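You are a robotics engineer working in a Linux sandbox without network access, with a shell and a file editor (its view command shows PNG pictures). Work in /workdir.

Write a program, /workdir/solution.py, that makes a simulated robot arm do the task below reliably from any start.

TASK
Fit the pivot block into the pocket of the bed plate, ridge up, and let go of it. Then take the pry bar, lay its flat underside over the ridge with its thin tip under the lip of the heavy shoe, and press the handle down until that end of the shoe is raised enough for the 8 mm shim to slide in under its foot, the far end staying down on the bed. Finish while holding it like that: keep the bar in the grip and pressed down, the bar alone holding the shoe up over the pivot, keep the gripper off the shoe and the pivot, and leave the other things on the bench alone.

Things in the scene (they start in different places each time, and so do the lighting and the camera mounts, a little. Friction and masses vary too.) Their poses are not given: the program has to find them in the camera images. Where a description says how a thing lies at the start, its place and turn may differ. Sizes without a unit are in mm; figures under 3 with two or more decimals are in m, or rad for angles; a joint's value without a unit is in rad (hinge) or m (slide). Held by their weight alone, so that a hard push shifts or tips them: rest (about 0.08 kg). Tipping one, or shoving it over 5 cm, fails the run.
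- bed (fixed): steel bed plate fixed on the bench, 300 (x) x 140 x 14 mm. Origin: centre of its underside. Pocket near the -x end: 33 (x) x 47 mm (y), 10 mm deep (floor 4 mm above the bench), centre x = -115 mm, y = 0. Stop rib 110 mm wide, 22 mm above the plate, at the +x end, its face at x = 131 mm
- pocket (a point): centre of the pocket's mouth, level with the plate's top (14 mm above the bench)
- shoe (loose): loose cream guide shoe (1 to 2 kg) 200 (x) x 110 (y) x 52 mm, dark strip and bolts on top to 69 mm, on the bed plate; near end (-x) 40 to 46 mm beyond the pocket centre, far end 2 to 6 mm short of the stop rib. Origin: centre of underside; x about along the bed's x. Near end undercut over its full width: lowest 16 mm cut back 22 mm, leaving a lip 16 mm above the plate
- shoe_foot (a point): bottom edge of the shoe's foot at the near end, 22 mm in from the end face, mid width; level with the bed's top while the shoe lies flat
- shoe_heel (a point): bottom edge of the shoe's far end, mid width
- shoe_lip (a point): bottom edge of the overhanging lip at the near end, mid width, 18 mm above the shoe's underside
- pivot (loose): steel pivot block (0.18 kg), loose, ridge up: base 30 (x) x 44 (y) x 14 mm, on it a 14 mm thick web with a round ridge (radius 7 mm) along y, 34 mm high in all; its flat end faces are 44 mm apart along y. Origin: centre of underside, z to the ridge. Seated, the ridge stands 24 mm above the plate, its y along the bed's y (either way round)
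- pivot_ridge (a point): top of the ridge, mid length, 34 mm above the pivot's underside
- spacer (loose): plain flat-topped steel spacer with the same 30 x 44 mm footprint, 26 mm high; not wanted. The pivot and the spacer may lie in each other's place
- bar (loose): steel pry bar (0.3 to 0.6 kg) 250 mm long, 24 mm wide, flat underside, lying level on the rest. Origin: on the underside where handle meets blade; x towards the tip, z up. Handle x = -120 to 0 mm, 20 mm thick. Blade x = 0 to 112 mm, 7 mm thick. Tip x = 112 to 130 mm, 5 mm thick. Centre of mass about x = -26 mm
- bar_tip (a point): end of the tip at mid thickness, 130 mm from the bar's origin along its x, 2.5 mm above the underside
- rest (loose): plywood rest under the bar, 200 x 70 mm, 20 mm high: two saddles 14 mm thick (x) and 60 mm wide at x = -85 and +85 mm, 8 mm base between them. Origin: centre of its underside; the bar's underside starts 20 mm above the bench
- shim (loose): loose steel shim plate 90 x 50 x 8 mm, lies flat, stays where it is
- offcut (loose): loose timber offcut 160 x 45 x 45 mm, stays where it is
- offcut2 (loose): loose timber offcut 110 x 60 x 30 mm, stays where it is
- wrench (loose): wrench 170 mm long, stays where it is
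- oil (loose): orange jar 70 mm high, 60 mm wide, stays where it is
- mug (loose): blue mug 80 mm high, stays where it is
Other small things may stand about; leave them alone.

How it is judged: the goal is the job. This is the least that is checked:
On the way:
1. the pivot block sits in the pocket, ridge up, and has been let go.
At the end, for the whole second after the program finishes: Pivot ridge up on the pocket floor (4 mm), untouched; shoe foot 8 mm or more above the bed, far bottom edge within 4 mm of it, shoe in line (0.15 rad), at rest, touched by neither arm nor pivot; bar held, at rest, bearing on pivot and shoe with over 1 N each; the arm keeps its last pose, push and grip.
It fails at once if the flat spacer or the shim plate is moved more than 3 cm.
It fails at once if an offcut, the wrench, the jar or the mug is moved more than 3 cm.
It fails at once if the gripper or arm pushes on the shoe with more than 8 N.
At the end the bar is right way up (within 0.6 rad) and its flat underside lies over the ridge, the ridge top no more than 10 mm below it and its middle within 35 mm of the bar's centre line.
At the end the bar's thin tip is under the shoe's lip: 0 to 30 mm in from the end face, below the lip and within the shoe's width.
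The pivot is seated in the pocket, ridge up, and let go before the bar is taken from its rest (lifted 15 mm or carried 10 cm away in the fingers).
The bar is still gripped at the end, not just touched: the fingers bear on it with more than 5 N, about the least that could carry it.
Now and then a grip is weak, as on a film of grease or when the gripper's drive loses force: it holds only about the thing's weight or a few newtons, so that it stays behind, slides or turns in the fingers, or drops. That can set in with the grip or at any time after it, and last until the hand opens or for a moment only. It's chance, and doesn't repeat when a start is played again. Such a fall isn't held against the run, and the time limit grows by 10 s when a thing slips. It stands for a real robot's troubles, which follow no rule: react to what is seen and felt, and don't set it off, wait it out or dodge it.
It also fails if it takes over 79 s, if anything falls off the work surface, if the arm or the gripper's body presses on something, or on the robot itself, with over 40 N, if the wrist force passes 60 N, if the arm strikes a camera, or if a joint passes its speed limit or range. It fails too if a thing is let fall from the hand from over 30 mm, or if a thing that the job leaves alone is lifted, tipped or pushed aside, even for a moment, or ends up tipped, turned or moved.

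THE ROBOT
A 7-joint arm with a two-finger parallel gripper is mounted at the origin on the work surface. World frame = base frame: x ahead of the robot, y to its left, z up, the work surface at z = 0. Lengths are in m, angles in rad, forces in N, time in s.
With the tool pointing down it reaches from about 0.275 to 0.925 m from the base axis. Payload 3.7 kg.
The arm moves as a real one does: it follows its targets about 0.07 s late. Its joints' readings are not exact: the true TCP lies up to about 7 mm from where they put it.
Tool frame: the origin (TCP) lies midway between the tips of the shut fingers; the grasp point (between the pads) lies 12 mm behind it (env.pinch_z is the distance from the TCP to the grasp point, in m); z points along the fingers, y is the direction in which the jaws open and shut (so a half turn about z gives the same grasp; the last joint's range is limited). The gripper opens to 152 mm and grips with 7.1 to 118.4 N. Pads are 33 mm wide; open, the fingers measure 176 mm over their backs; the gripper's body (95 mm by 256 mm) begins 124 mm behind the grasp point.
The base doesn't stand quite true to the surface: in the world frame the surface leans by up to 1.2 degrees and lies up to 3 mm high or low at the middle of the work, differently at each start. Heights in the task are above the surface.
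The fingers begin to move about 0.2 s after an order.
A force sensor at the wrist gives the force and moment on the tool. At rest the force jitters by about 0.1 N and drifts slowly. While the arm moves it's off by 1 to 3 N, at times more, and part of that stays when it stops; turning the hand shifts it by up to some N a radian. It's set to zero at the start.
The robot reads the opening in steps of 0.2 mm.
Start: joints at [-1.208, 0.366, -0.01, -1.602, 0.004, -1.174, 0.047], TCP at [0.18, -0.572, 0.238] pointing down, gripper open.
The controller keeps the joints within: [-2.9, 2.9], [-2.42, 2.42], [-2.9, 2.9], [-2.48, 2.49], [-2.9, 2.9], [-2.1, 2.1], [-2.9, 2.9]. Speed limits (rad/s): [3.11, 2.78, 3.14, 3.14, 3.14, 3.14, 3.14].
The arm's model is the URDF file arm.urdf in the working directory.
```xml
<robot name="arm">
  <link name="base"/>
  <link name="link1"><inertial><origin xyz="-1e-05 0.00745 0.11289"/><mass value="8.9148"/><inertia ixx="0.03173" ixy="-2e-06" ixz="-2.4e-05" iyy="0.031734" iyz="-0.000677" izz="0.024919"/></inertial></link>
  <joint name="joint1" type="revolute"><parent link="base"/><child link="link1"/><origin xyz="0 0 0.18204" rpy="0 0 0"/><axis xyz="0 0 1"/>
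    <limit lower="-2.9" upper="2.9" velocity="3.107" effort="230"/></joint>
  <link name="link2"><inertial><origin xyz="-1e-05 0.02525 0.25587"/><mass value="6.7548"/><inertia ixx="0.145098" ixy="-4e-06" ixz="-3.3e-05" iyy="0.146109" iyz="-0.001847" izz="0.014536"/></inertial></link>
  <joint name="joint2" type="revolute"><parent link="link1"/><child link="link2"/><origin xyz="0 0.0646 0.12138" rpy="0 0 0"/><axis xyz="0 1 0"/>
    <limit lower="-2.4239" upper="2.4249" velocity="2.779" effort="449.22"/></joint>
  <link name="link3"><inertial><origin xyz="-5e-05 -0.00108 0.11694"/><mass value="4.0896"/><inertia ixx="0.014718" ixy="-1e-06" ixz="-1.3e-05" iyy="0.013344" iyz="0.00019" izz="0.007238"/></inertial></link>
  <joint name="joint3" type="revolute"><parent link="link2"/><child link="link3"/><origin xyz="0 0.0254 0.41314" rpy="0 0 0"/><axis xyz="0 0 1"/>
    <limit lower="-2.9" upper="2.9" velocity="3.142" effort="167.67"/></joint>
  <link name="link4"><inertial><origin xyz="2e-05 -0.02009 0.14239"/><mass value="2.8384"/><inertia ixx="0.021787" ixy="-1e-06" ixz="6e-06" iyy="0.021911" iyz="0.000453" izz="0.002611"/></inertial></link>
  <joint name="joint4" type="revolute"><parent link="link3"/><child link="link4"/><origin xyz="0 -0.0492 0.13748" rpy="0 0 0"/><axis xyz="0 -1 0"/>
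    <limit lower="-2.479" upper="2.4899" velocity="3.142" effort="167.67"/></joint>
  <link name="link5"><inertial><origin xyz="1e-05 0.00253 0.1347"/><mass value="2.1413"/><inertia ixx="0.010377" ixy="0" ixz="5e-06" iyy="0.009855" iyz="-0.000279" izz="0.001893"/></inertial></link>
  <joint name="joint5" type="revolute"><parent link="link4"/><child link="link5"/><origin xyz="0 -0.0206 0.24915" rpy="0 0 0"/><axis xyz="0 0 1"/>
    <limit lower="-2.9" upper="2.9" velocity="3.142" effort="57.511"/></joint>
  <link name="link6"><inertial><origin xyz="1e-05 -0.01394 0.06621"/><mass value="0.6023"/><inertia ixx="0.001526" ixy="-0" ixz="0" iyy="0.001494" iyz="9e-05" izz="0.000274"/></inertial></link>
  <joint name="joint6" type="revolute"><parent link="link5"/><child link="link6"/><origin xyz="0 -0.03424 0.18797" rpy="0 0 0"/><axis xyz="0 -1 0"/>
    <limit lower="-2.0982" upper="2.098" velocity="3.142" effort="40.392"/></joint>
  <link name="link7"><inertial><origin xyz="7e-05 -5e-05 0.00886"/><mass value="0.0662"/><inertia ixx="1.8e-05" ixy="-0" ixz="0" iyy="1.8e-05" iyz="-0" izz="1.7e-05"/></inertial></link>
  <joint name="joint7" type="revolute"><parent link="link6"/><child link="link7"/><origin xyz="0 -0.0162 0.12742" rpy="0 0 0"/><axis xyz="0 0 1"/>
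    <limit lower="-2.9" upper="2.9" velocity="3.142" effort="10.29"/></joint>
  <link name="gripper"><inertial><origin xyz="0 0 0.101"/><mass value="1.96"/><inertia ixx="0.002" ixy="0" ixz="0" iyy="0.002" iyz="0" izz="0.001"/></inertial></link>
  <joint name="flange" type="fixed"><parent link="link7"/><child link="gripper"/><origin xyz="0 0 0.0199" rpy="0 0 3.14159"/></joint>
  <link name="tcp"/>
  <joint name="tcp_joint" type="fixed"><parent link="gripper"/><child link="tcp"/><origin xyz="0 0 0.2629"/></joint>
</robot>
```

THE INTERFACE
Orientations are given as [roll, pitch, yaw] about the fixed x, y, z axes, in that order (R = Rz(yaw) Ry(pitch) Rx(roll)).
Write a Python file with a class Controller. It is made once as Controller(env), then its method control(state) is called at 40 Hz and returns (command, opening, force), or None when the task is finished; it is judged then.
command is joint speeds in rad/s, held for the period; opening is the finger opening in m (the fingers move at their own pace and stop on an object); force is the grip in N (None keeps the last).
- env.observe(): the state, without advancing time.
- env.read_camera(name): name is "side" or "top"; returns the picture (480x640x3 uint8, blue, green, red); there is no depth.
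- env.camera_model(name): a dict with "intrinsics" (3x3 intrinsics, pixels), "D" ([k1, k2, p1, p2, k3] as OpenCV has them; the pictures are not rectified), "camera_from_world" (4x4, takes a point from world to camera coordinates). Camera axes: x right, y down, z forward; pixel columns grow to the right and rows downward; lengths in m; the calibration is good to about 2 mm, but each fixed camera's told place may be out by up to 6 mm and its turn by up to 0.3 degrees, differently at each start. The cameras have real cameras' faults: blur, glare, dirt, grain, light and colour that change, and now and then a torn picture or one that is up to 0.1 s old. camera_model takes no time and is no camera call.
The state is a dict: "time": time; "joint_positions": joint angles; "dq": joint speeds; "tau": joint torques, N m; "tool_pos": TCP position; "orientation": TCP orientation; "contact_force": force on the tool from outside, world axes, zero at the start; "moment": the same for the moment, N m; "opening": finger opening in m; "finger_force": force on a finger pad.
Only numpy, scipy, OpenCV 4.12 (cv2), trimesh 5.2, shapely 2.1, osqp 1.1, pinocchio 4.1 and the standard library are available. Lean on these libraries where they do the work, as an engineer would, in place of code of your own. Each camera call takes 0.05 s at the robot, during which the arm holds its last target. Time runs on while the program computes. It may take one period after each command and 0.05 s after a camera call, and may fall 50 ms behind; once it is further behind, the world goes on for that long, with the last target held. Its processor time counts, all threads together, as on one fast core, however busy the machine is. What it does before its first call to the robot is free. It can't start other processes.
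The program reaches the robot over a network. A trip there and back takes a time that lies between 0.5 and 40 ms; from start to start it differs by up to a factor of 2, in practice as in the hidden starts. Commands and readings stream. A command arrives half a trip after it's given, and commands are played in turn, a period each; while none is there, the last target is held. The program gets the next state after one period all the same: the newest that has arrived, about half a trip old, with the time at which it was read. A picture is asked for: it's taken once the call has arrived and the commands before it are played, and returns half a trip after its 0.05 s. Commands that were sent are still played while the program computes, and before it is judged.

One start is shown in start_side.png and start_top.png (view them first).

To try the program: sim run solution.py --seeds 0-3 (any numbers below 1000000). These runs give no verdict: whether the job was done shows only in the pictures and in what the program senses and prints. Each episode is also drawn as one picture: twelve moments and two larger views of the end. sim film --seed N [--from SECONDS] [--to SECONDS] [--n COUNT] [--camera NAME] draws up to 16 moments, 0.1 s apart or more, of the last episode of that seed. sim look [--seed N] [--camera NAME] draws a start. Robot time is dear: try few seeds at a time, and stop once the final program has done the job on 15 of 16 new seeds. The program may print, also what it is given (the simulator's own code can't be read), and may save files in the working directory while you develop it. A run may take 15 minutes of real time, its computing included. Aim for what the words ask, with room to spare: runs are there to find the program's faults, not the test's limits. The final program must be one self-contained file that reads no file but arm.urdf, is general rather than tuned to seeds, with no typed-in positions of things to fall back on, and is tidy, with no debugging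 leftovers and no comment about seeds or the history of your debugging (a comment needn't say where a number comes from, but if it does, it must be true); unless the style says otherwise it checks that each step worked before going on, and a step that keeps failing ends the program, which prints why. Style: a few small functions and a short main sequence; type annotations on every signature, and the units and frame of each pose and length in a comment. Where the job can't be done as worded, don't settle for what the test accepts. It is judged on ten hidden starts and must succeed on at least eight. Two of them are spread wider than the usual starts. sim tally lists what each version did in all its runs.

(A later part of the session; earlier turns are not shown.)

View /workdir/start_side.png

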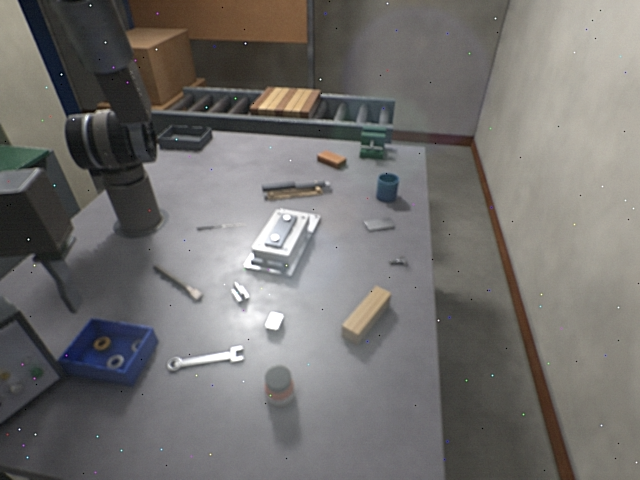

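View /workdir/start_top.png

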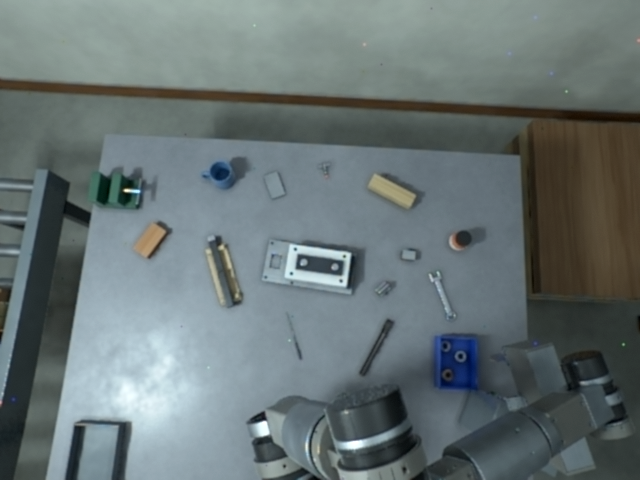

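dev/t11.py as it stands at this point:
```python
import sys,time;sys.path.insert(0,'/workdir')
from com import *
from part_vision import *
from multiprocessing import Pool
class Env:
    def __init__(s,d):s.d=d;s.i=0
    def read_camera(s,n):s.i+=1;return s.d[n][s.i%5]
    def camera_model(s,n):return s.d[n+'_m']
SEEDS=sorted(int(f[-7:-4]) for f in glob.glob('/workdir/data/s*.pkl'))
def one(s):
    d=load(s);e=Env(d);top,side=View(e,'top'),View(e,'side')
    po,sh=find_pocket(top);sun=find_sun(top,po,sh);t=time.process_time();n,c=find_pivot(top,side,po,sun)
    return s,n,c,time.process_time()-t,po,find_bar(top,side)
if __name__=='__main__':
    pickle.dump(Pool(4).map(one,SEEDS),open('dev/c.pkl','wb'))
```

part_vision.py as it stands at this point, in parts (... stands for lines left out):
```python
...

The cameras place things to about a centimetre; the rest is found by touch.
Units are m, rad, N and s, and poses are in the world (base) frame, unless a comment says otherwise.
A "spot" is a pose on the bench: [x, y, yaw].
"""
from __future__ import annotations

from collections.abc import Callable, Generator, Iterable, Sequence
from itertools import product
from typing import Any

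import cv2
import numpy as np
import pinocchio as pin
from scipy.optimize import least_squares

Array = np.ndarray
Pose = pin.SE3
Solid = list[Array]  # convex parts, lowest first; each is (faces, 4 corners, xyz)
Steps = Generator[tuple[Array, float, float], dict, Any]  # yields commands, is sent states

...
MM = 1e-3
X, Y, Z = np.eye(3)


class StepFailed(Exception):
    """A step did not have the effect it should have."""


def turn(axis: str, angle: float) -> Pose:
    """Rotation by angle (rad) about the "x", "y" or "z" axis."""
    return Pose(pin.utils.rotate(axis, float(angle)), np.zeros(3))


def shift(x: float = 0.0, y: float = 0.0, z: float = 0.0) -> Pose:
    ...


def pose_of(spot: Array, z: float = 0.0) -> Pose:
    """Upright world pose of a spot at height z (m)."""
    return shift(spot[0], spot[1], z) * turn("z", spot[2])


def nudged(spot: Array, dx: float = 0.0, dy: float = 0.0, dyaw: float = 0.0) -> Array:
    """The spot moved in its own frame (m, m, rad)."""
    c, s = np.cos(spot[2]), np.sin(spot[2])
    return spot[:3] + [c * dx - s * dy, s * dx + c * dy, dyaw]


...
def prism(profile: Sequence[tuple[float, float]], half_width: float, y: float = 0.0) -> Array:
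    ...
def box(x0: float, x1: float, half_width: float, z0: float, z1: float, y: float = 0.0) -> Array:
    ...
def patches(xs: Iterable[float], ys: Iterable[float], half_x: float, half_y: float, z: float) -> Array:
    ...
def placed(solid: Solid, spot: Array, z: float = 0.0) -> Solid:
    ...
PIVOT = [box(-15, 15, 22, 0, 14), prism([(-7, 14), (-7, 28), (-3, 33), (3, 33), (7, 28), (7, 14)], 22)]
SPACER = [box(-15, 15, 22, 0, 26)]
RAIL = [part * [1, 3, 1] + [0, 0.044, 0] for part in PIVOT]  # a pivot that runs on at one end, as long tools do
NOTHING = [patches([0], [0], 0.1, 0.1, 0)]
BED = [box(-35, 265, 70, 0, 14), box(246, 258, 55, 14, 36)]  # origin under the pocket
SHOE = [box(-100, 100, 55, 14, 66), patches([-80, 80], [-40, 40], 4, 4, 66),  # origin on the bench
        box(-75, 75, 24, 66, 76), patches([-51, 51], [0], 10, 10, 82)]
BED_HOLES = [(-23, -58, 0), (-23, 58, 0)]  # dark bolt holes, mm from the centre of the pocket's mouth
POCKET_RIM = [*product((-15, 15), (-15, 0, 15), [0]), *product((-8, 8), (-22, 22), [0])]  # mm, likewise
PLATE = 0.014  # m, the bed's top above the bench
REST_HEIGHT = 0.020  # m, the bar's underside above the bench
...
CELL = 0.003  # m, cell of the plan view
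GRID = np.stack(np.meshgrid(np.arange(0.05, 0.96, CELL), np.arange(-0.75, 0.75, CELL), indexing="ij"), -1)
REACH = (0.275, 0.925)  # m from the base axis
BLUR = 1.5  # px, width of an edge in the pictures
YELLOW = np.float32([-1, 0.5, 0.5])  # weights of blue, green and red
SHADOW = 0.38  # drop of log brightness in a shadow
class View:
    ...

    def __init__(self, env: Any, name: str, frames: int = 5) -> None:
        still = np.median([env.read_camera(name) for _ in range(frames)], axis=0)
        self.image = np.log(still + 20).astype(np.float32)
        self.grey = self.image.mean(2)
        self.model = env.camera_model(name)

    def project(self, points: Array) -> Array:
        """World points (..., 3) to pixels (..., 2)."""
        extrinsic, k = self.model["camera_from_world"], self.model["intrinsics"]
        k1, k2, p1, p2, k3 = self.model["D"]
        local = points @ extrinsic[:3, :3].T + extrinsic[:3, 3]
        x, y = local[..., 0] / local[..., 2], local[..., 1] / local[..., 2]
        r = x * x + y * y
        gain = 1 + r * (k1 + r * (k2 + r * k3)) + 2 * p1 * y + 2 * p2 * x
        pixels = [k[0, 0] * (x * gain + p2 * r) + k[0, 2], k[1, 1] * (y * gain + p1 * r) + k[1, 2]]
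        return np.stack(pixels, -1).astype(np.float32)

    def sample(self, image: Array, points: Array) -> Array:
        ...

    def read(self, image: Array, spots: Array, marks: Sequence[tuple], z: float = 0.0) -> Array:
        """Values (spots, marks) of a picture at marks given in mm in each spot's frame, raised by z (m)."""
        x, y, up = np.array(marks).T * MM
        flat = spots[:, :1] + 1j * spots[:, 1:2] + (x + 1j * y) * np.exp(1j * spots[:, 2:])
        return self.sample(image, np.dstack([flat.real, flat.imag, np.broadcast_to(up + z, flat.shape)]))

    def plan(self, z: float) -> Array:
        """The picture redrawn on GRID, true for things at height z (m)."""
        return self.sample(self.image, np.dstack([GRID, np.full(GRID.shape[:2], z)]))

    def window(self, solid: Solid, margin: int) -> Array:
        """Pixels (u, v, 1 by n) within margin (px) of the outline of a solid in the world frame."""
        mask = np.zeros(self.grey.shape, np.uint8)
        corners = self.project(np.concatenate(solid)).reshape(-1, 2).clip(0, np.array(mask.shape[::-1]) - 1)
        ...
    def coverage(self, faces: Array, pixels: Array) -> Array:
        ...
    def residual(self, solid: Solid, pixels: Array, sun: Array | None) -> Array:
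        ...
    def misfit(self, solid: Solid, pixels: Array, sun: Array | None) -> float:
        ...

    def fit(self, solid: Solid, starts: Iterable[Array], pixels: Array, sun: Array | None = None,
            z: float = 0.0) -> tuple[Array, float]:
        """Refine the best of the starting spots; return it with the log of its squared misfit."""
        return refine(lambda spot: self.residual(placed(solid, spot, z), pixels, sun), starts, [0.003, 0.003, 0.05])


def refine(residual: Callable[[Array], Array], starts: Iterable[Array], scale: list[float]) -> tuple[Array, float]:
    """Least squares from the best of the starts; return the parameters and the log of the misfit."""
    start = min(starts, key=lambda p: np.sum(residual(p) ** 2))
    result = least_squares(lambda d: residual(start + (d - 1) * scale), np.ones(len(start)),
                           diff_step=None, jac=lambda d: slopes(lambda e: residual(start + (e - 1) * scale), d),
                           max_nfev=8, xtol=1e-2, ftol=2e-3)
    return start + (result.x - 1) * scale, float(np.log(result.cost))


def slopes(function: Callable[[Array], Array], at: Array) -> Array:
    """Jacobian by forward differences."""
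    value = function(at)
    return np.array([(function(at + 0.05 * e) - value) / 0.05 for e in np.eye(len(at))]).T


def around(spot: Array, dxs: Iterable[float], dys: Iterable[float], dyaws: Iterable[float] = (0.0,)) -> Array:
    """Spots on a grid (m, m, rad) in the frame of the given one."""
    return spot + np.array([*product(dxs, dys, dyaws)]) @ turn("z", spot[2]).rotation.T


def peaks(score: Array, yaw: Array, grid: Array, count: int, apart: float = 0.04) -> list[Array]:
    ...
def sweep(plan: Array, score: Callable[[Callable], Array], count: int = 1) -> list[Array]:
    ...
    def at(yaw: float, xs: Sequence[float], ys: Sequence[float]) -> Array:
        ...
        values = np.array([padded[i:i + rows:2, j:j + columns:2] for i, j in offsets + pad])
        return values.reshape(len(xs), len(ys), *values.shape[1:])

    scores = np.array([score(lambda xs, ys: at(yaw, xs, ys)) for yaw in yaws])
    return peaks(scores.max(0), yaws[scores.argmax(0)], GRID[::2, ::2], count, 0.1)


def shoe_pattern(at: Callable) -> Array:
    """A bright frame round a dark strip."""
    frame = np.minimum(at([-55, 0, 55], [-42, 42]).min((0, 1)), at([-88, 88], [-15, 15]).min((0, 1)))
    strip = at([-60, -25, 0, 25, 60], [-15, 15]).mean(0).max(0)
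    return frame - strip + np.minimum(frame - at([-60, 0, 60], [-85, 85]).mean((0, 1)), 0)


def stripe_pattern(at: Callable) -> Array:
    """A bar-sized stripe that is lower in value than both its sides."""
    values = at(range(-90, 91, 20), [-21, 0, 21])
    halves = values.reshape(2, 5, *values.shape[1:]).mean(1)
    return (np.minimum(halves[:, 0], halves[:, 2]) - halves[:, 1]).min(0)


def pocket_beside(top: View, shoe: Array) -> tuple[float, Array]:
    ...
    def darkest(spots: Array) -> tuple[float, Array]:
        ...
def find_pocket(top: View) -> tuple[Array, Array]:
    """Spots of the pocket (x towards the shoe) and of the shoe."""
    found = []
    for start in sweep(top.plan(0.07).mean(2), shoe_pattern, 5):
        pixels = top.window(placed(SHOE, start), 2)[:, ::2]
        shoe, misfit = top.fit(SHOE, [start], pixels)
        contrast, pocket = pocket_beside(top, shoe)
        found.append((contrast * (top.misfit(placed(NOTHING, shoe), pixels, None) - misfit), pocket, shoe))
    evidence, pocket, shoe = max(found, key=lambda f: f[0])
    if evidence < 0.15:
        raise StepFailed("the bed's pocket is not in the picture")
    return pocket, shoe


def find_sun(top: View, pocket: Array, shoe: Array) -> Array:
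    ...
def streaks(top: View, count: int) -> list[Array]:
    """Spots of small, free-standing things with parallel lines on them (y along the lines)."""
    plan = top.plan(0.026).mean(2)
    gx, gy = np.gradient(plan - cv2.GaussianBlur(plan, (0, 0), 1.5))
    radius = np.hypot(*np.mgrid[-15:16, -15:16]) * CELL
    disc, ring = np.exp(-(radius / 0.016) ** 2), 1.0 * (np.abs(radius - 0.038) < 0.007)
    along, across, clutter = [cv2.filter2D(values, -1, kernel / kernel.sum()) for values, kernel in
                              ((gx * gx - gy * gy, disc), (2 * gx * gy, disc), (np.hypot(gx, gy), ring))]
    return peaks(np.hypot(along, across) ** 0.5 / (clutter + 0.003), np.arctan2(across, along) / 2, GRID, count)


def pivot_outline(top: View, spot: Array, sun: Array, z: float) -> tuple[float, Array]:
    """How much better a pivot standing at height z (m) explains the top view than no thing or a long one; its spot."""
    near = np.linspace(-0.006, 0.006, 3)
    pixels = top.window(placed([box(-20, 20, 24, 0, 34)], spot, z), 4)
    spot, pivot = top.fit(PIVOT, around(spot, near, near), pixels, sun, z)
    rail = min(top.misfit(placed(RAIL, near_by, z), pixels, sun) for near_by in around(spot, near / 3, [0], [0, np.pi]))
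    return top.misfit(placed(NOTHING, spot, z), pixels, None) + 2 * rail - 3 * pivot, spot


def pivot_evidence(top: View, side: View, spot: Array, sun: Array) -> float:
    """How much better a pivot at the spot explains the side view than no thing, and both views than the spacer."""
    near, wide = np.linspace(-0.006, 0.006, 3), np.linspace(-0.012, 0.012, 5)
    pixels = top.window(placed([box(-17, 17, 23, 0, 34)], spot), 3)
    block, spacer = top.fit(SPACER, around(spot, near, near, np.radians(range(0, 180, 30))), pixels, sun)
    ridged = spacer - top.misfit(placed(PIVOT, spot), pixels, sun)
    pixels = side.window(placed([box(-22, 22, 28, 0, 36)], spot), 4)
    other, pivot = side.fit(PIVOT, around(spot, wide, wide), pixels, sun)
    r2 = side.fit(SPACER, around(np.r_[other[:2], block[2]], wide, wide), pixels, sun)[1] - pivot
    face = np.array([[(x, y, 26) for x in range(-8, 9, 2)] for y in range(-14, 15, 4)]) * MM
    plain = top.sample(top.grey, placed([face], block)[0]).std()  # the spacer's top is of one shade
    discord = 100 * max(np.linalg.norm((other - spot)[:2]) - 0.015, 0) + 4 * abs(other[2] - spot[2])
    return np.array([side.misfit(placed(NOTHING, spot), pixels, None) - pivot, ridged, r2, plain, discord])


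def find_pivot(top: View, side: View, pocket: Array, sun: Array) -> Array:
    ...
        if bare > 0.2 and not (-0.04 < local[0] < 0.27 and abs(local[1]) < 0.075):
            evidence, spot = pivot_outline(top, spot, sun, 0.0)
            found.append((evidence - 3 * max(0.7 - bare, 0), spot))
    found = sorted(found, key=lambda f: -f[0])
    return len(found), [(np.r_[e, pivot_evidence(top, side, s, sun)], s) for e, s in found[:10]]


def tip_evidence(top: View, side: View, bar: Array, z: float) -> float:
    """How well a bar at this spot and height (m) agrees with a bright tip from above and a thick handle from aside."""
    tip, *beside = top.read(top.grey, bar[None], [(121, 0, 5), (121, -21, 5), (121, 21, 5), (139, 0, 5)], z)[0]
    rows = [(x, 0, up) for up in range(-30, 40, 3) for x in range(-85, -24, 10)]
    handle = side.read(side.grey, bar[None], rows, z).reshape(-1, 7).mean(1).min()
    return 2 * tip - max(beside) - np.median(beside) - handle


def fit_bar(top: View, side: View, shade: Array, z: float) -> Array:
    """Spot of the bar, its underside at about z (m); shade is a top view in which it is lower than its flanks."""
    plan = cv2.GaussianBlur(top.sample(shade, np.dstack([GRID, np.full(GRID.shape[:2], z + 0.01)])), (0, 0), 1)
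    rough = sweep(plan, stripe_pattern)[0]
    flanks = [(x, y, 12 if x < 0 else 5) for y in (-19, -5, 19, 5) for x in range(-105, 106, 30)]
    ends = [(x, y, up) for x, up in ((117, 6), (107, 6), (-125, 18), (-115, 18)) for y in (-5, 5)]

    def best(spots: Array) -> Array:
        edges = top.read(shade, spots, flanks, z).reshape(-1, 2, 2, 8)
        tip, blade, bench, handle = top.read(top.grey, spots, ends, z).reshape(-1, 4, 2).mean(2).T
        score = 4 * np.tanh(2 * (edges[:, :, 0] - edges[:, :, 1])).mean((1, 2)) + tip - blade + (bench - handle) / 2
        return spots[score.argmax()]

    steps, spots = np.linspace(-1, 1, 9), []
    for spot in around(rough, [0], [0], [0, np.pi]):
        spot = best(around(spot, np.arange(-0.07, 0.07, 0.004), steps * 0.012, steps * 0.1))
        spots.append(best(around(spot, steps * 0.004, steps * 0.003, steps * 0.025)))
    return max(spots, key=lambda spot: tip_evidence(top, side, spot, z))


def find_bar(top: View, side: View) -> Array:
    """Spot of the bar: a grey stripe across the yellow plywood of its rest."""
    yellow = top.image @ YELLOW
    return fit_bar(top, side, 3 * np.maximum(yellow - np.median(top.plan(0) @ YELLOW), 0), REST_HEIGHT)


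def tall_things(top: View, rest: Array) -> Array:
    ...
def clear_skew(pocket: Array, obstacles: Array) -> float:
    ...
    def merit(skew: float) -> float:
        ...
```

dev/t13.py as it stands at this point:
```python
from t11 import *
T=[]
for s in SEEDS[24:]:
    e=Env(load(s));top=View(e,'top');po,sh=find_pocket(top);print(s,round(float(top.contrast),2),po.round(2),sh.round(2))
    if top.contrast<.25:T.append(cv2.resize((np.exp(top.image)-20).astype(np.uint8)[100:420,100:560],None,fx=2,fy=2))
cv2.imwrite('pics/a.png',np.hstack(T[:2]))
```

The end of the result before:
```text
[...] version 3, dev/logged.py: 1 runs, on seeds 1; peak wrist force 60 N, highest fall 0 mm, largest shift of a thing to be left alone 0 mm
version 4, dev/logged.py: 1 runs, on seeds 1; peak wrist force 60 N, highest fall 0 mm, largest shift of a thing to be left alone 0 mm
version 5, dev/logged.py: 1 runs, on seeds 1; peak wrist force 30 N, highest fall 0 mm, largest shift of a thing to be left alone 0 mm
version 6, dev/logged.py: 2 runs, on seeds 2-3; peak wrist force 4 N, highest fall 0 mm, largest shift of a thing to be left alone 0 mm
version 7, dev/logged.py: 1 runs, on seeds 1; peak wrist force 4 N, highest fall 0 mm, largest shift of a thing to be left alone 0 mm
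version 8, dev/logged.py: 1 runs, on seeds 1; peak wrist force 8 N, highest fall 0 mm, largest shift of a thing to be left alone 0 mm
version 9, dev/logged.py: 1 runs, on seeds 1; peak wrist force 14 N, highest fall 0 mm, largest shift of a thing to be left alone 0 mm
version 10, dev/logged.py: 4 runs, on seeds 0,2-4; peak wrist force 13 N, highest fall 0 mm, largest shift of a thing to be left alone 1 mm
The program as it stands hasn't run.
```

```bash
cd /workdir; python3 - <<'E'
s=open('part_vision.py').read()
s=s.replace("from collections.abc import Callable, Generator, Iterable, Sequence\n","import copy\nfrom collections.abc import Callable, Generator, Iterable, Sequence\nfrom dataclasses import dataclass\n")
# sweep returns scores too
a=s.index("def peaks");b=s.index("def shoe_pattern")
s=s[:a]+'''def peaks(score: Array, yaw: Array, grid: Array, count: int, apart: float) -> list[tuple[float, Array]]:
    """The best scores within the arm's reach and their spots, at least apart (m) from each other."""
    radius = np.linalg.norm(grid, axis=2)
    score, found = np.where((radius > REACH[0]) & (radius < REACH[1]), score, -np.inf), []
    for _ in range(count):
        best = np.unravel_index(score.argmax(), score.shape)
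        found.append((float(score[best]), np.r_[grid[best], yaw[best]]))
        score[np.hypot(grid[..., 0] - grid[best][0], grid[..., 1] - grid[best][1]) < apart] = -np.inf
    return found


def sweep(plan: Array, pattern: Callable[[Callable], Array], count: int, apart: float) -> list[tuple[float, Array]]:
    """Peaks of a pattern's score over the plan, which it reads through at(xs, ys), mm in its own frame."""
    pad, (rows, columns) = 45, plan.shape
    padded, yaws = np.pad(plan, pad, "edge"), np.radians(np.arange(0, 180, 4))

    def at(yaw: float, xs: Sequence[float], ys: Sequence[float]) -> Array:
        offsets = (np.array([*product(xs, ys)]) @ turn("z", -yaw).rotation[:2, :2] * MM / CELL).round().astype(int)
        values = np.array([padded[i:i + rows:2, j:j + columns:2] for i, j in offsets + pad])
        return values.reshape(len(xs), len(ys), *values.shape[1:])

    scores = np.array([pattern(lambda xs, ys: at(yaw, xs, ys)) for yaw in yaws])
    return peaks(scores.max(0), yaws[scores.argmax(0)], GRID[::2, ::2], count, apart)


'''+s[b:]
s=s.replace('''def stripe_pattern''','''def spacer_pattern(at: Callable) -> Array:
    """A plain, spacer-sized rectangle with a darker outline."""
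    face = at([-7, 0, 7], [-13, 0, 13])
    outline = np.concatenate([at([-18, 18], [-12, 0, 12]).mean(1), at([-7, 7], [-25, 25]).mean(0)])
    return face.mean((0, 1)) - (outline.mean(0) + outline.max(0)) / 2 - 2 * face.std((0, 1))


def stripe_pattern''')
s=s.replace("for start in sweep(top.plan(0.07).mean(2), shoe_pattern, 5):","for _, start in sweep(top.plan(top.grey, 0.07), shoe_pattern, 5, 0.1):")
s=s.replace('''    def plan(self, z: float) -> Array:
        """The picture redrawn on GRID, true for things at height z (m)."""
        return self.sample(self.image,''','''    def plan(self, image: Array, z: float) -> Array:
        """A picture redrawn on GRID, true for things at height z (m)."""
        return self.sample(image,''')
s=s.replace('''    def project(self''','''    def since(self, earlier: View) -> View:
        """This view less an earlier one: only what has changed shows."""
        change = copy.copy(self)
        change.image, change.grey = self.image - earlier.image, self.grey - earlier.grey
        return change

    def project(self''')
s=s.replace("plan = top.plan(0.026).mean(2)","plan = top.plan(top.grey, 0.026)")
s=s.replace('''    return peaks(np.hypot(along, across) ** 0.5 / (clutter + 0.003), np.arctan2(across, along) / 2, GRID, count)''','''    score = np.hypot(along, across) ** 0.5 / (clutter + 0.003)
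    return [spot for _, spot in peaks(score, np.arctan2(across, along) / 2, GRID, count, 0.04)]''')
s=s.replace('''    rail = min(top.misfit(placed(RAIL, near_by, z), pixels, sun) for near_by in around(spot, near / 3, [0], [0, np.pi]))''','''    rail = min(top.misfit(placed(RAIL, s, z), pixels, sun) for s in around(spot, near / 3, [0], [0, np.pi]))''')
a=s.index("    r2 = side.fit");b=s.index("def tip_evidence")
s=s[:a]+'''    ridged += side.fit(SPACER, around(np.r_[other[:2], block[2]], wide, wide), pixels, sun)[1] - pivot
    shading = top.read(top.grey, block[None], [*product(range(-8, 9, 2), range(-14, 15, 4), [26])]).std()
    spacer_like = 6 * max(0.5 - ridged, 0) + 150 * max(0.04 - shading, 0)
    discord = 100 * max(np.linalg.norm((other - spot)[:2]) - 0.015, 0) + 4 * abs(other[2] - spot[2])
    return side.misfit(placed(NOTHING, spot), pixels, None) - pivot + 2 * ridged - spacer_like - discord


def support_height(pocket: Array, spot: Array) -> float:
    """Height (m) above the bench of what is under a spot: shoe, bed plate or bench."""
    x, y, _ = pose_of(pocket).actInv(np.r_[spot[:2], 0])
    if 0.043 < x < 0.243 and abs(y) < 0.055:
        return 0.072
    return PLATE if -0.035 < x < 0.265 and abs(y) < 0.07 else 0.0


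def find_pivot(top: View, side: View, pocket: Array, sun: Array) -> Array:
    """Spot of the pivot, standing ridge up on the bench."""
    bench = cv2.medianBlur((top.image * 40).astype(np.uint8), 101) / np.float32(40)
    foreign = np.abs(top.image - bench).max(2)
    ring = [(42 * np.cos(a), 42 * np.sin(a), 8) for a in np.radians(range(0, 360, 10))]
    outlines = []
    for spot in streaks(top, 50):
        bare = np.mean(top.read(foreign, spot[None], ring) < 0.1)
        if bare > 0.2 and support_height(pocket, spot) == 0:
            evidence, spot = pivot_outline(top, spot, sun, 0.0)
            outlines.append((evidence - 3 * max(0.7 - bare, 0), spot))
    found = [(e + pivot_evidence(top, side, spot, sun), spot) for e, spot in sorted(outlines, key=first)[-7:]]
    evidence, spot = max(found, key=first, default=(0, None))
    if evidence < 1:
        raise StepFailed("the pivot is not in the pictures")
    return spot


def find_pivot_again(top: View, scene: Scene) -> Array:
    """Spot of the pivot after a mishap: where it first stood, or where the picture has changed."""
    change, eye = top.since(scene.top), np.linalg.inv(top.model["camera_from_world"])[:3, 3]
    found = [pivot_outline(top, spot, scene.sun, 0.0) for spot in streaks(top, 50)
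             if np.linalg.norm((spot - scene.pivot)[:2]) < 0.04]
    for spot in streaks(change, 4):
        z = support_height(scene.pocket, spot)
        spot[:2] += (eye[:2] - spot[:2]) * z / eye[2]
        if np.linalg.norm((spot - scene.pivot)[:2]) > 0.03:
            found.append(pivot_outline(change, spot, scene.sun, z))
    evidence, spot = max(found, key=first)
    print('again', [(round(e, 1), s.round(3)) for e, s in found])
    if evidence < 0.7:
        raise StepFailed("the pivot is nowhere to be seen standing upright")
    return spot


'''+s[b:]
s=s.replace("max(found, key=lambda f: f[0])","max(found, key=first)")
s=s.replace('''def turn(axis''','''def first(items: tuple) -> float:
    """Sort key for (score, ...) tuples."""
    return items[0]


def turn(axis''')
s=s.replace('''def fit_bar(top: View, side: View, shade: Array, z: float) -> Array:
    """Spot of the bar, its underside at about z (m); shade is a top view in which it is lower than its flanks."""
    plan = cv2.GaussianBlur(top.sample(shade, np.dstack([GRID, np.full(GRID.shape[:2], z + 0.01)])), (0, 0), 1)
    rough = sweep(plan, stripe_pattern)[0]
''','''def fit_bar(top: View, side: View, shade: Array, z: float) -> Array | None:
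    """Spot of the bar, its underside at about z (m), if shade, a top view, shows it lower than its flanks."""
    contrast, rough = sweep(cv2.GaussianBlur(top.plan(shade, z + 0.01), (0, 0), 1), stripe_pattern, 1, 0.1)[0]
    top.contrast = contrast
    if contrast < 0.1:
        return None
''')
a=s.index("def find_bar")
s=s[:a]+'''def find_bar(top: View, side: View, earlier: View | None = None) -> Pose:
    """World pose of the bar: a grey stripe on its yellow rest, or else a dark one that the earlier top view lacks."""
    yellow, z = top.image @ YELLOW, REST_HEIGHT
    spot = fit_bar(top, side, 3 * np.maximum(yellow - np.median(top.plan(yellow, 0)), 0), z)
    if spot is None and earlier is not None:
        change, z = top.since(earlier).grey, 0.005
        spot = fit_bar(top, side, np.minimum(change - np.median(change), 0), z)
    if spot is None:
        raise StepFailed("the bar is not in the pictures")
    return pose_of(spot, z)


def footprint(spot: Array, x0: float, x1: float, half_width: float) -> Array:
    """Mask on GRID of a rectangle (m) in the spot's frame."""
    local = (GRID - spot[:2]) @ pose_of(spot).rotation[:2, :2]
    return (local[..., 0] > x0) & (local[..., 0] < x1) & (np.abs(local[..., 1]) < half_width)


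def coloured_things(top: View, pocket: Array, bar: Pose) -> Array:
    """Mask on GRID of the tall things, which all are coloured: the mug, the jar and the offcuts."""
    tint = top.plan(top.image[..., 2] - top.image[..., 0], 0.045)
    tint -= np.median(tint)
    rest = footprint(np.r_[bar.translation[:2], yaw_of(bar)], -0.135, 0.135, 0.06)
    mask = ((tint < -0.1) | (tint > 0.17) & ~rest) & ~footprint(pocket, -0.05, 0.28, 0.085)
    solid = cv2.morphologyEx(mask.astype(np.uint8), cv2.MORPH_OPEN, np.ones((3, 3)))
    return cv2.morphologyEx(solid, cv2.MORPH_CLOSE, np.ones((9, 9))) > 0


def clear_skew(pocket: Array, obstacles: Array) -> float:
    """The least angle (rad) between bar and bed at which the handle comes down clear of a mask of obstacles."""
    def merit(skew: float) -> float:
        local = (GRID[obstacles] - pocket[:2]) @ turn("z", pocket[2] + skew).rotation[:2, :2]
        gaps = np.hypot(*np.maximum(np.abs(local + [0.1, 0]) - [0.1, 0.012], 0).T)
        return gaps.min(initial=0.022) - 0.01 * abs(skew)

    return max(np.radians(np.arange(-28, 29, 4)), key=merit)


def finger_room(spot: Array, obstacles: Array) -> tuple[float, float]:
    """Opening (m) and shift (m along the pivot's x) that leave each finger midway between web and obstacle."""
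    x, y = ((GRID[obstacles] - spot[:2]) @ pose_of(spot).rotation[:2, :2]).T
    free = np.array([(sign * x[(np.abs(y) < 0.025) & (sign * x > 0)]).min(initial=1) for sign in (1, -1)])
    ahead, behind = np.clip((free + 0.007 - 0.012) / 2, 0.015, 0.027)  # half a web is 7 mm, a finger 12 mm
    return ahead + behind, (ahead - behind) / 2


def shoe_lift(side: View, scene: Scene) -> float:
    """Height (m) of the shoe's foot above the bed, from how its top has moved in the side view."""
    top = np.array([[(x, y, 56) for x in range(-215, 10, 3)] for y in range(-60, 61, 3)]) * MM  # from the heel
    heel = pose_of(np.r_[scene.shoe[:2], scene.pocket[2]], PLATE) * shift(0.1)

    def texture(view: View, pose: Pose) -> Array:
        values = view.sample(view.grey, top @ pose.rotation.T + pose.translation)
        values = values - cv2.GaussianBlur(values, (0, 0), 3)
        return values / np.linalg.norm(values)

    before = texture(scene.side, heel)
    moves = product(np.arange(0, 0.025, 0.0005), np.arange(-0.004, 0.0061, 0.002))
    match = [(np.sum(before * texture(side, heel * shift(slide) * turn("y", lift / 0.178))), lift, slide)
             for lift, slide in moves]
    print('lift', np.round(max(match), 4), 'flat', np.round(max(match[:12])[0], 2))
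    return max(match)[1]


@dataclass
class Scene:
    """What the first pictures show, in the world frame as the cameras have it."""

    top: View
    side: View
    pocket: Array  # spot, x towards the shoe
    shoe: Array  # spot
    pivot: Array  # spot
    bar: Pose
    sun: Array  # run of shadows along x and y for each unit of height
    obstacles: Array  # mask on GRID of what a lowered finger could hit
    skew: float  # rad, of the bar to the bed when prying


def survey(env: Any) -> Scene:
    """Find everything in a first pair of pictures."""
    top, side = View(env, "top"), View(env, "side")
    pocket, shoe = find_pocket(top)
    sun = find_sun(top, pocket, shoe)
    pivot, bar = find_pivot(top, side, pocket, sun), find_bar(top, side)
    tall = coloured_things(top, pocket, bar)
    obstacles = tall | footprint(pocket, 0.04, 0.258, 0.06)
    for _, spot in sweep(top.plan(top.grey, 0.026), spacer_pattern, 3, 0.04):
        if np.linalg.norm((spot - pivot)[:2]) > 0.035:
            obstacles |= footprint(spot, -0.016, 0.016, 0.023)
    return Scene(top, side, pocket, shoe, pivot, bar, sun, obstacles, clear_skew(pocket, tall))
'''
s=s.replace('''def nudged(''','''def yaw_of(pose: Pose) -> float:
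    """Heading (rad) of a pose's x axis."""
    return float(np.arctan2(pose.rotation[1, 0], pose.rotation[0, 0]))


def nudged(''')
a=s.index("def refine");b=s.index("def around")
s=s[:a]+'''def refine(residual: Callable[[Array], Array], starts: Iterable[Array], scale: list[float]) -> tuple[Array, float]:
    """Least squares from the best of the starts; return the parameters and the log of the misfit."""
    start = min(starts, key=lambda p: np.sum(residual(p) ** 2))
    result = least_squares(lambda d: residual(start + (d - 1) * scale), np.ones(len(start)),
                           lambda d: approx_fprime(d, lambda e: residual(start + (e - 1) * scale), 0.05),
                           max_nfev=8, xtol=1e-2, ftol=2e-3)
    return start + (result.x - 1) * scale, float(np.log(result.cost))


'''+s[b:]
s=s.replace("import least_squares","import approx_fprime, least_squares")
open('part_vision.py','w').write(s)
E
cat > dev/t15.py <<'E'
from t11 import *
def one(s):
    d=load(s);t=time.process_time();S=survey(Env(d));t=time.process_time()-t
    sp=sweep(S.top.plan(S.top.grey,.026),spacer_pattern,3,.04)
    im=(np.exp(S.top.plan(S.top.image,.03))-20).clip(0,255).astype(np.uint8);im[S.obstacles,2]=255
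    o,b=finger_room(S.pivot,S.obstacles)
    pl=lambda q:cv2.polylines(im,[((q[:,:2]-GRID[0,0])/CELL)[:,::-1].round().astype(np.int32)],True,(0,255,0))
    pl(placed([box(-200,55,12,0,0)],nudged(S.pocket,dyaw=S.skew))[0][1])
    pl(placed([box(-o*500-12,o*500+12,16.5,0,0)],nudged(S.pivot,b))[0][1])
    im=im[::-1,::-1][20:230,70:430].copy();cv2.putText(im,str(s),(3,14),0,.5,(0,255,255))
    ok='' if s not in LAB else [int(np.linalg.norm(lab(s,d)[1][:2]-q[:2])<.015) for _,q in sp]
    return im,(s,round(t,1),round(S.top.contrast,2),round(np.degrees(S.skew)),round(o*1e3),ok,[round(e,2) for e,_ in sp])
if __name__=='__main__':
    R=Pool(4).map(one,SEEDS);T=[r[0] for r in R]
    for i in range(0,48,2):print(R[i][1],R[i+1][1])
    T+=[0*T[0]]*2
    cv2.imwrite('pics/a.png',np.vstack([np.hstack(T[i:i+5]) for i in range(0,50,5)])[:1990])
E
export OPENBLAS_NUM_THREADS=1; python3 dev/t15.py
```

View /workdir/pics/a.png

```text
(0, 3.8, 0.33, 24, 54, [1, 0, 0], [0.35, 0.25, 0.22]) (1, 3.8, 0.5, 0, 54, [0, 0, 0], [0.25, 0.23, 0.2])
(2, 3.3, 0.29, -12, 30, [1, 0, 0], [0.32, 0.32, 0.29]) (3, 3.2, 0.44, 0, 54, [0, 0, 0], [0.31, 0.28, 0.24])
(4, 3.5, 0.26, 0, 54, [0, 0, 0], [0.28, 0.26, 0.26]) (5, 3.5, 0.38, 0, 54, [0, 0, 0], [0.34, 0.32, 0.28])
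(6, 3.7, 0.57, 0, 54, [0, 0, 1], [0.36, 0.31, 0.31]) (7, 3.4, 0.3, 0, 54, [0, 0, 0], [0.38, 0.35, 0.29])
(8, 3.2, 0.51, 0, 54, [1, 0, 0], [0.35, 0.21, 0.21]) (9, 3.9, 0.23, 0, 42, [0, 0, 0], [0.31, 0.27, 0.23])
(10, 3.2, 0.39, 0, 54, [0, 0, 0], [0.35, 0.33, 0.29]) (11, 3.3, 0.35, 0, 54, [0, 0, 0], [0.21, 0.17, 0.17])
(12, 3.0, 0.28, 0, 54, [0, 0, 0], [0.36, 0.27, 0.26]) (13, 3.9, 0.25, 0, 54, [0, 0, 0], [0.23, 0.22, 0.22])
(14, 3.3, 0.33, 0, 54, [0, 0, 0], [0.31, 0.27, 0.26]) (15, 3.8, 0.33, 0, 54, [0, 1, 0], [0.3, 0.28, 0.26])
(16, 3.6, 0.31, 0, 54, [0, 0, 0], [0.31, 0.27, 0.24]) (17, 3.7, 0.44, 0, 30, [0, 0, 0], [0.36, 0.33, 0.28])
(18, 3.7, 0.37, 0, 30, [0, 0, 1], [0.34, 0.34, 0.29]) (19, 3.5, 0.29, 0, 42, [0, 0, 0], [0.3, 0.25, 0.24])
(20, 3.0, 0.42, 0, 42, [1, 0, 0], [0.31, 0.23, 0.23]) (22, 3.7, 0.46, 0, 54, [0, 0, 0], [0.36, 0.35, 0.32])
(23, 3.4, 0.43, -12, 54, [0, 0, 0], [0.29, 0.29, 0.26]) (24, 3.4, 0.38, 0, 54, [0, 1, 0], [0.4, 0.31, 0.28])
(100, 2.9, 0.42, 0, 54, '', [0.43, 0.4, 0.38]) (101, 3.9, 0.43, 0, 54, '', [0.26, 0.22, 0.22])
(102, 3.5, 0.33, 0, 54, '', [0.34, 0.26, 0.23]) (103, 3.2, 0.32, -12, 48, '', [0.3, 0.26, 0.26])
(104, 3.5, 0.34, 0, 30, '', [0.29, 0.29, 0.24]) (105, 3.0, 0.3, 0, 54, '', [0.33, 0.31, 0.22])
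(106, 3.8, 0.37, 0, 54, '', [0.31, 0.26, 0.24]) (107, 3.6, 0.35, 0, 42, '', [0.4, 0.35, 0.34])
(108, 4.0, 0.39, 0, 44, '', [0.33, 0.24, 0.23]) (109, 3.0, 0.36, 0, 54, '', [0.33, 0.3, 0.23])
(110, 3.6, 0.31, 12, 54, '', [0.25, 0.22, 0.21]) (111, 3.0, 0.26, 0, 30, '', [0.27, 0.26, 0.26])
(112, 2.6, 0.39, 0, 54, '', [0.33, 0.29, 0.23]) (113, 2.6, 0.18, 0, 54, '', [0.34, 0.24, 0.23])
(114, 2.7, 0.37, 0, 54, '', [0.28, 0.27, 0.25]) (115, 2.5, 0.17, 0, 54, '', [0.23, 0.22, 0.21])
(116, 3.4, 0.27, 0, 54, '', [0.23, 0.22, 0.19]) (117, 2.7, 0.38, 0, 32, '', [0.38, 0.35, 0.24])
(118, 2.5, 0.38, 0, 54, '', [0.24, 0.22, 0.2]) (119, 2.9, 0.37, 0, 54, '', [0.43, 0.38, 0.34])
(120, 2.6, 0.46, 0, 30, '', [0.3, 0.26, 0.25]) (121, 3.8, 0.36, 0, 43, '', [0.35, 0.28, 0.27])
(122, 3.8, 0.45, 0, 30, '', [0.33, 0.28, 0.27]) (123, 2.9, 0.38, 0, 30, '', [0.21, 0.18, 0.17])
```

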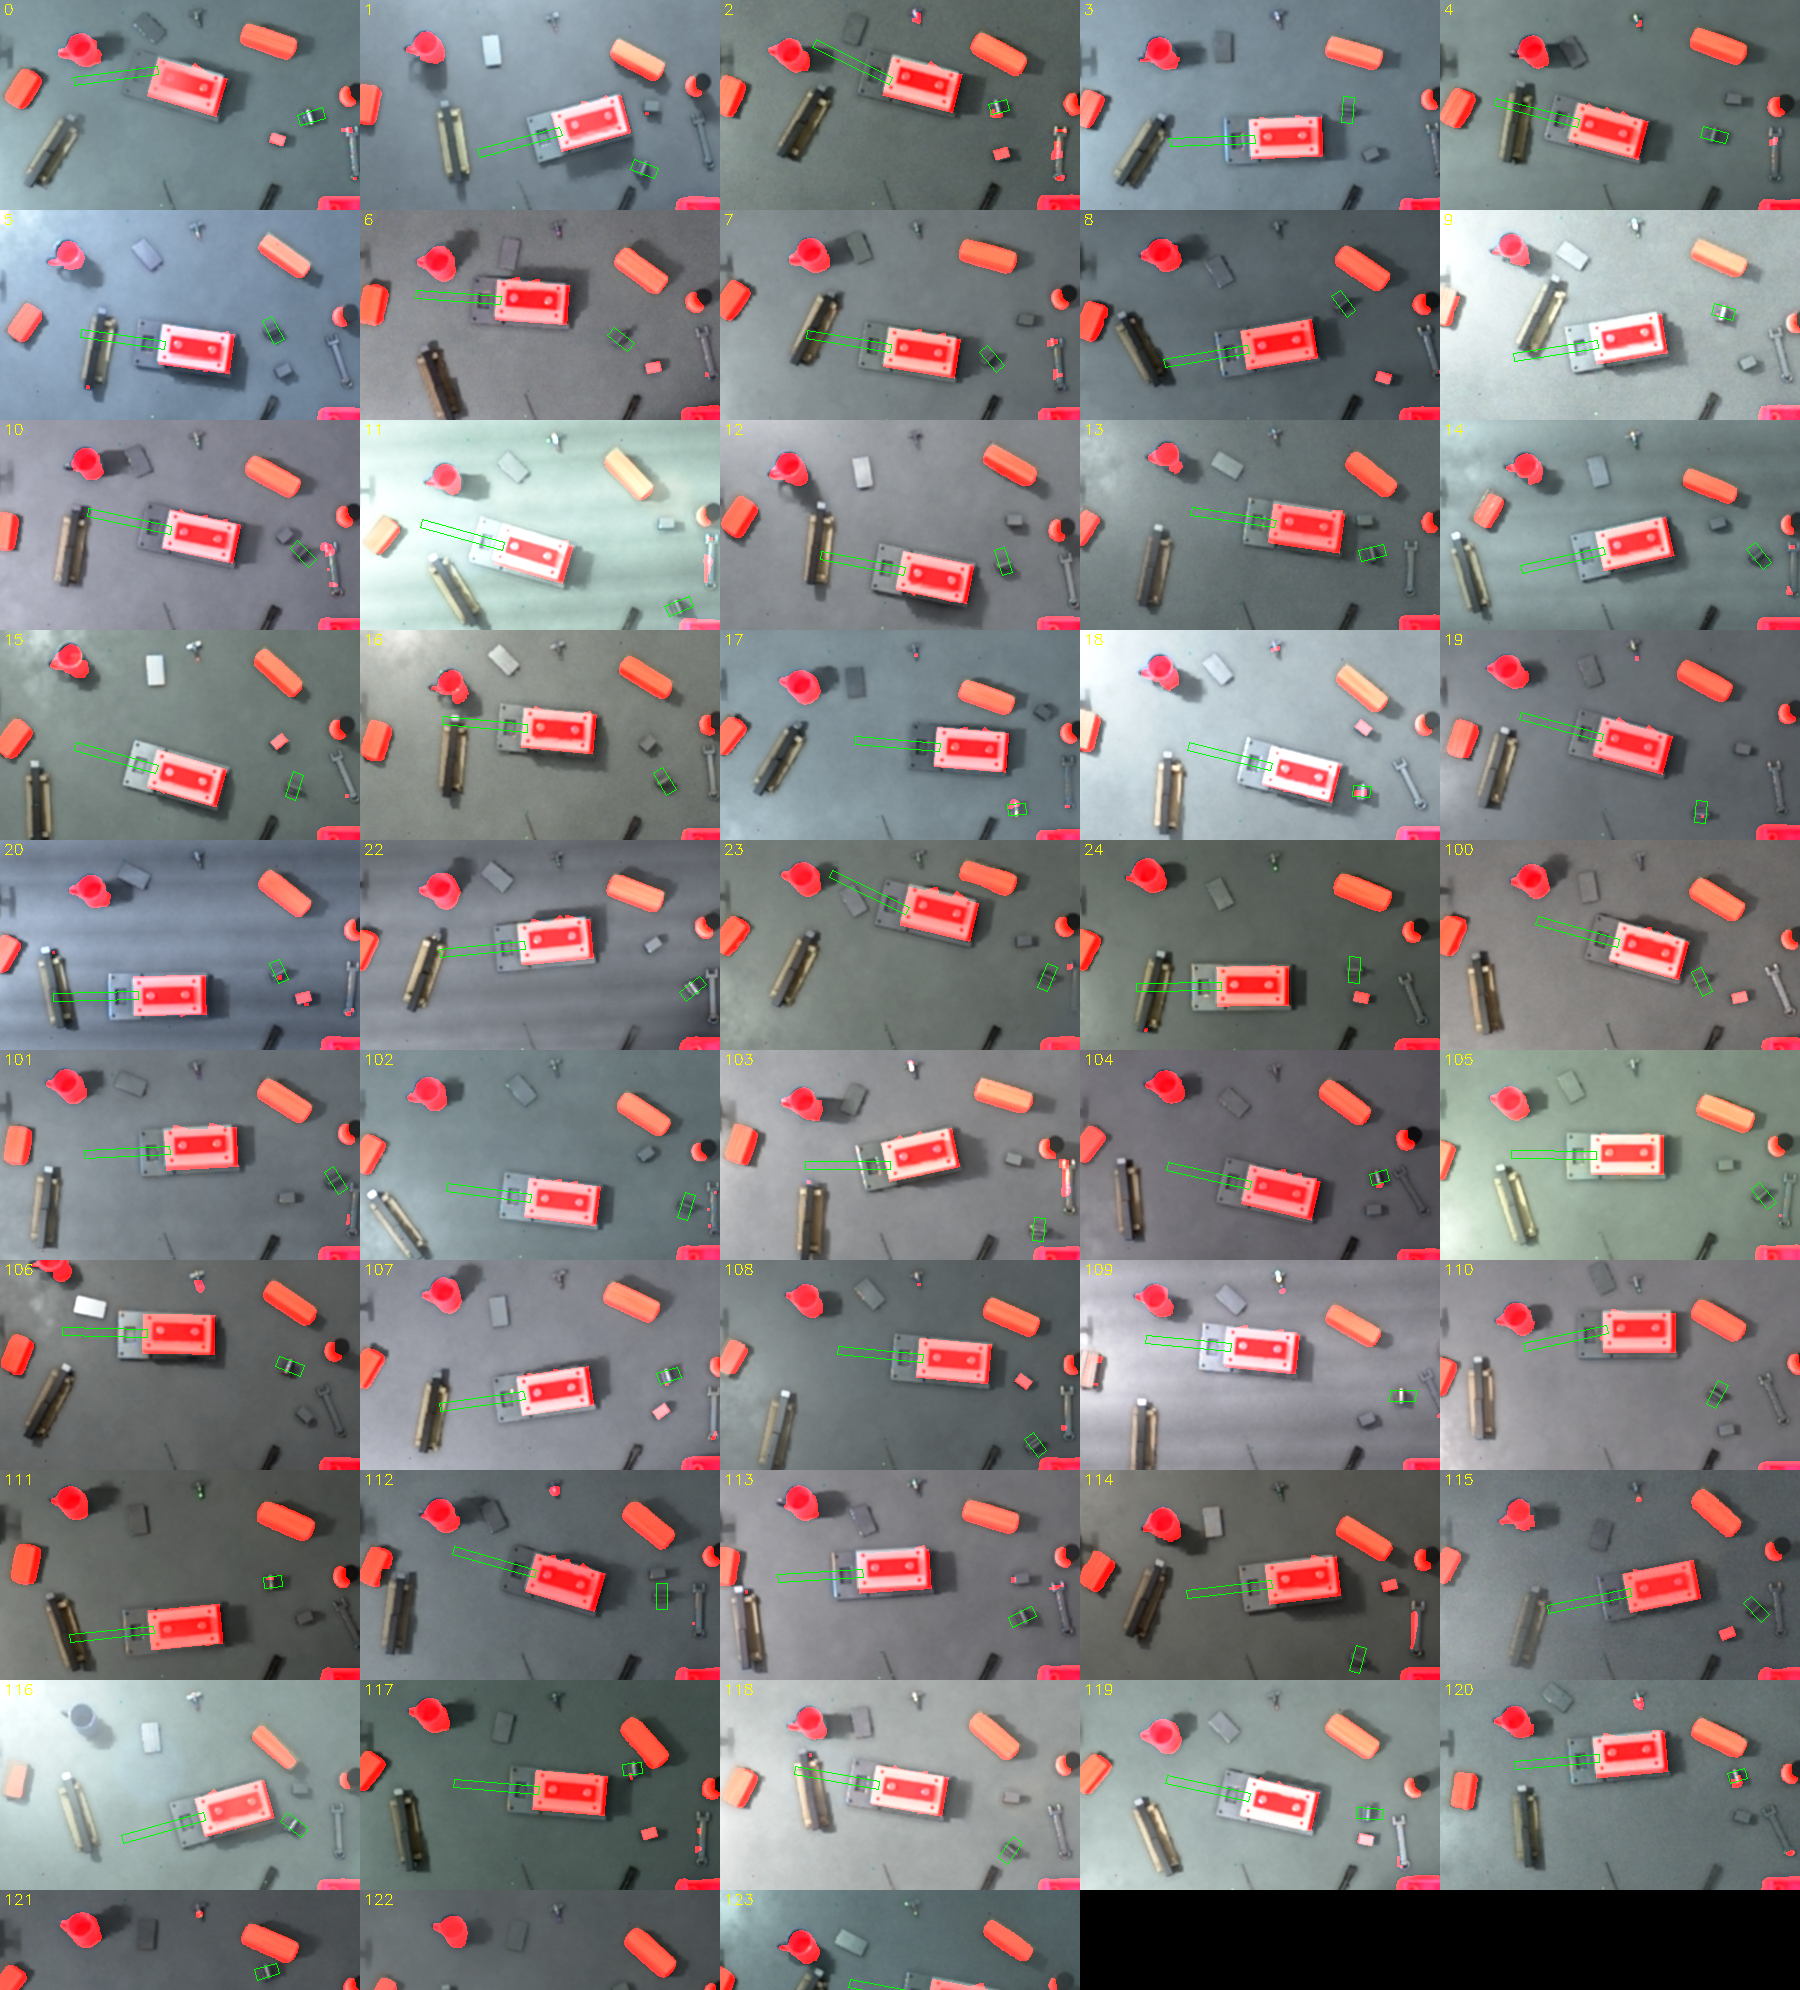

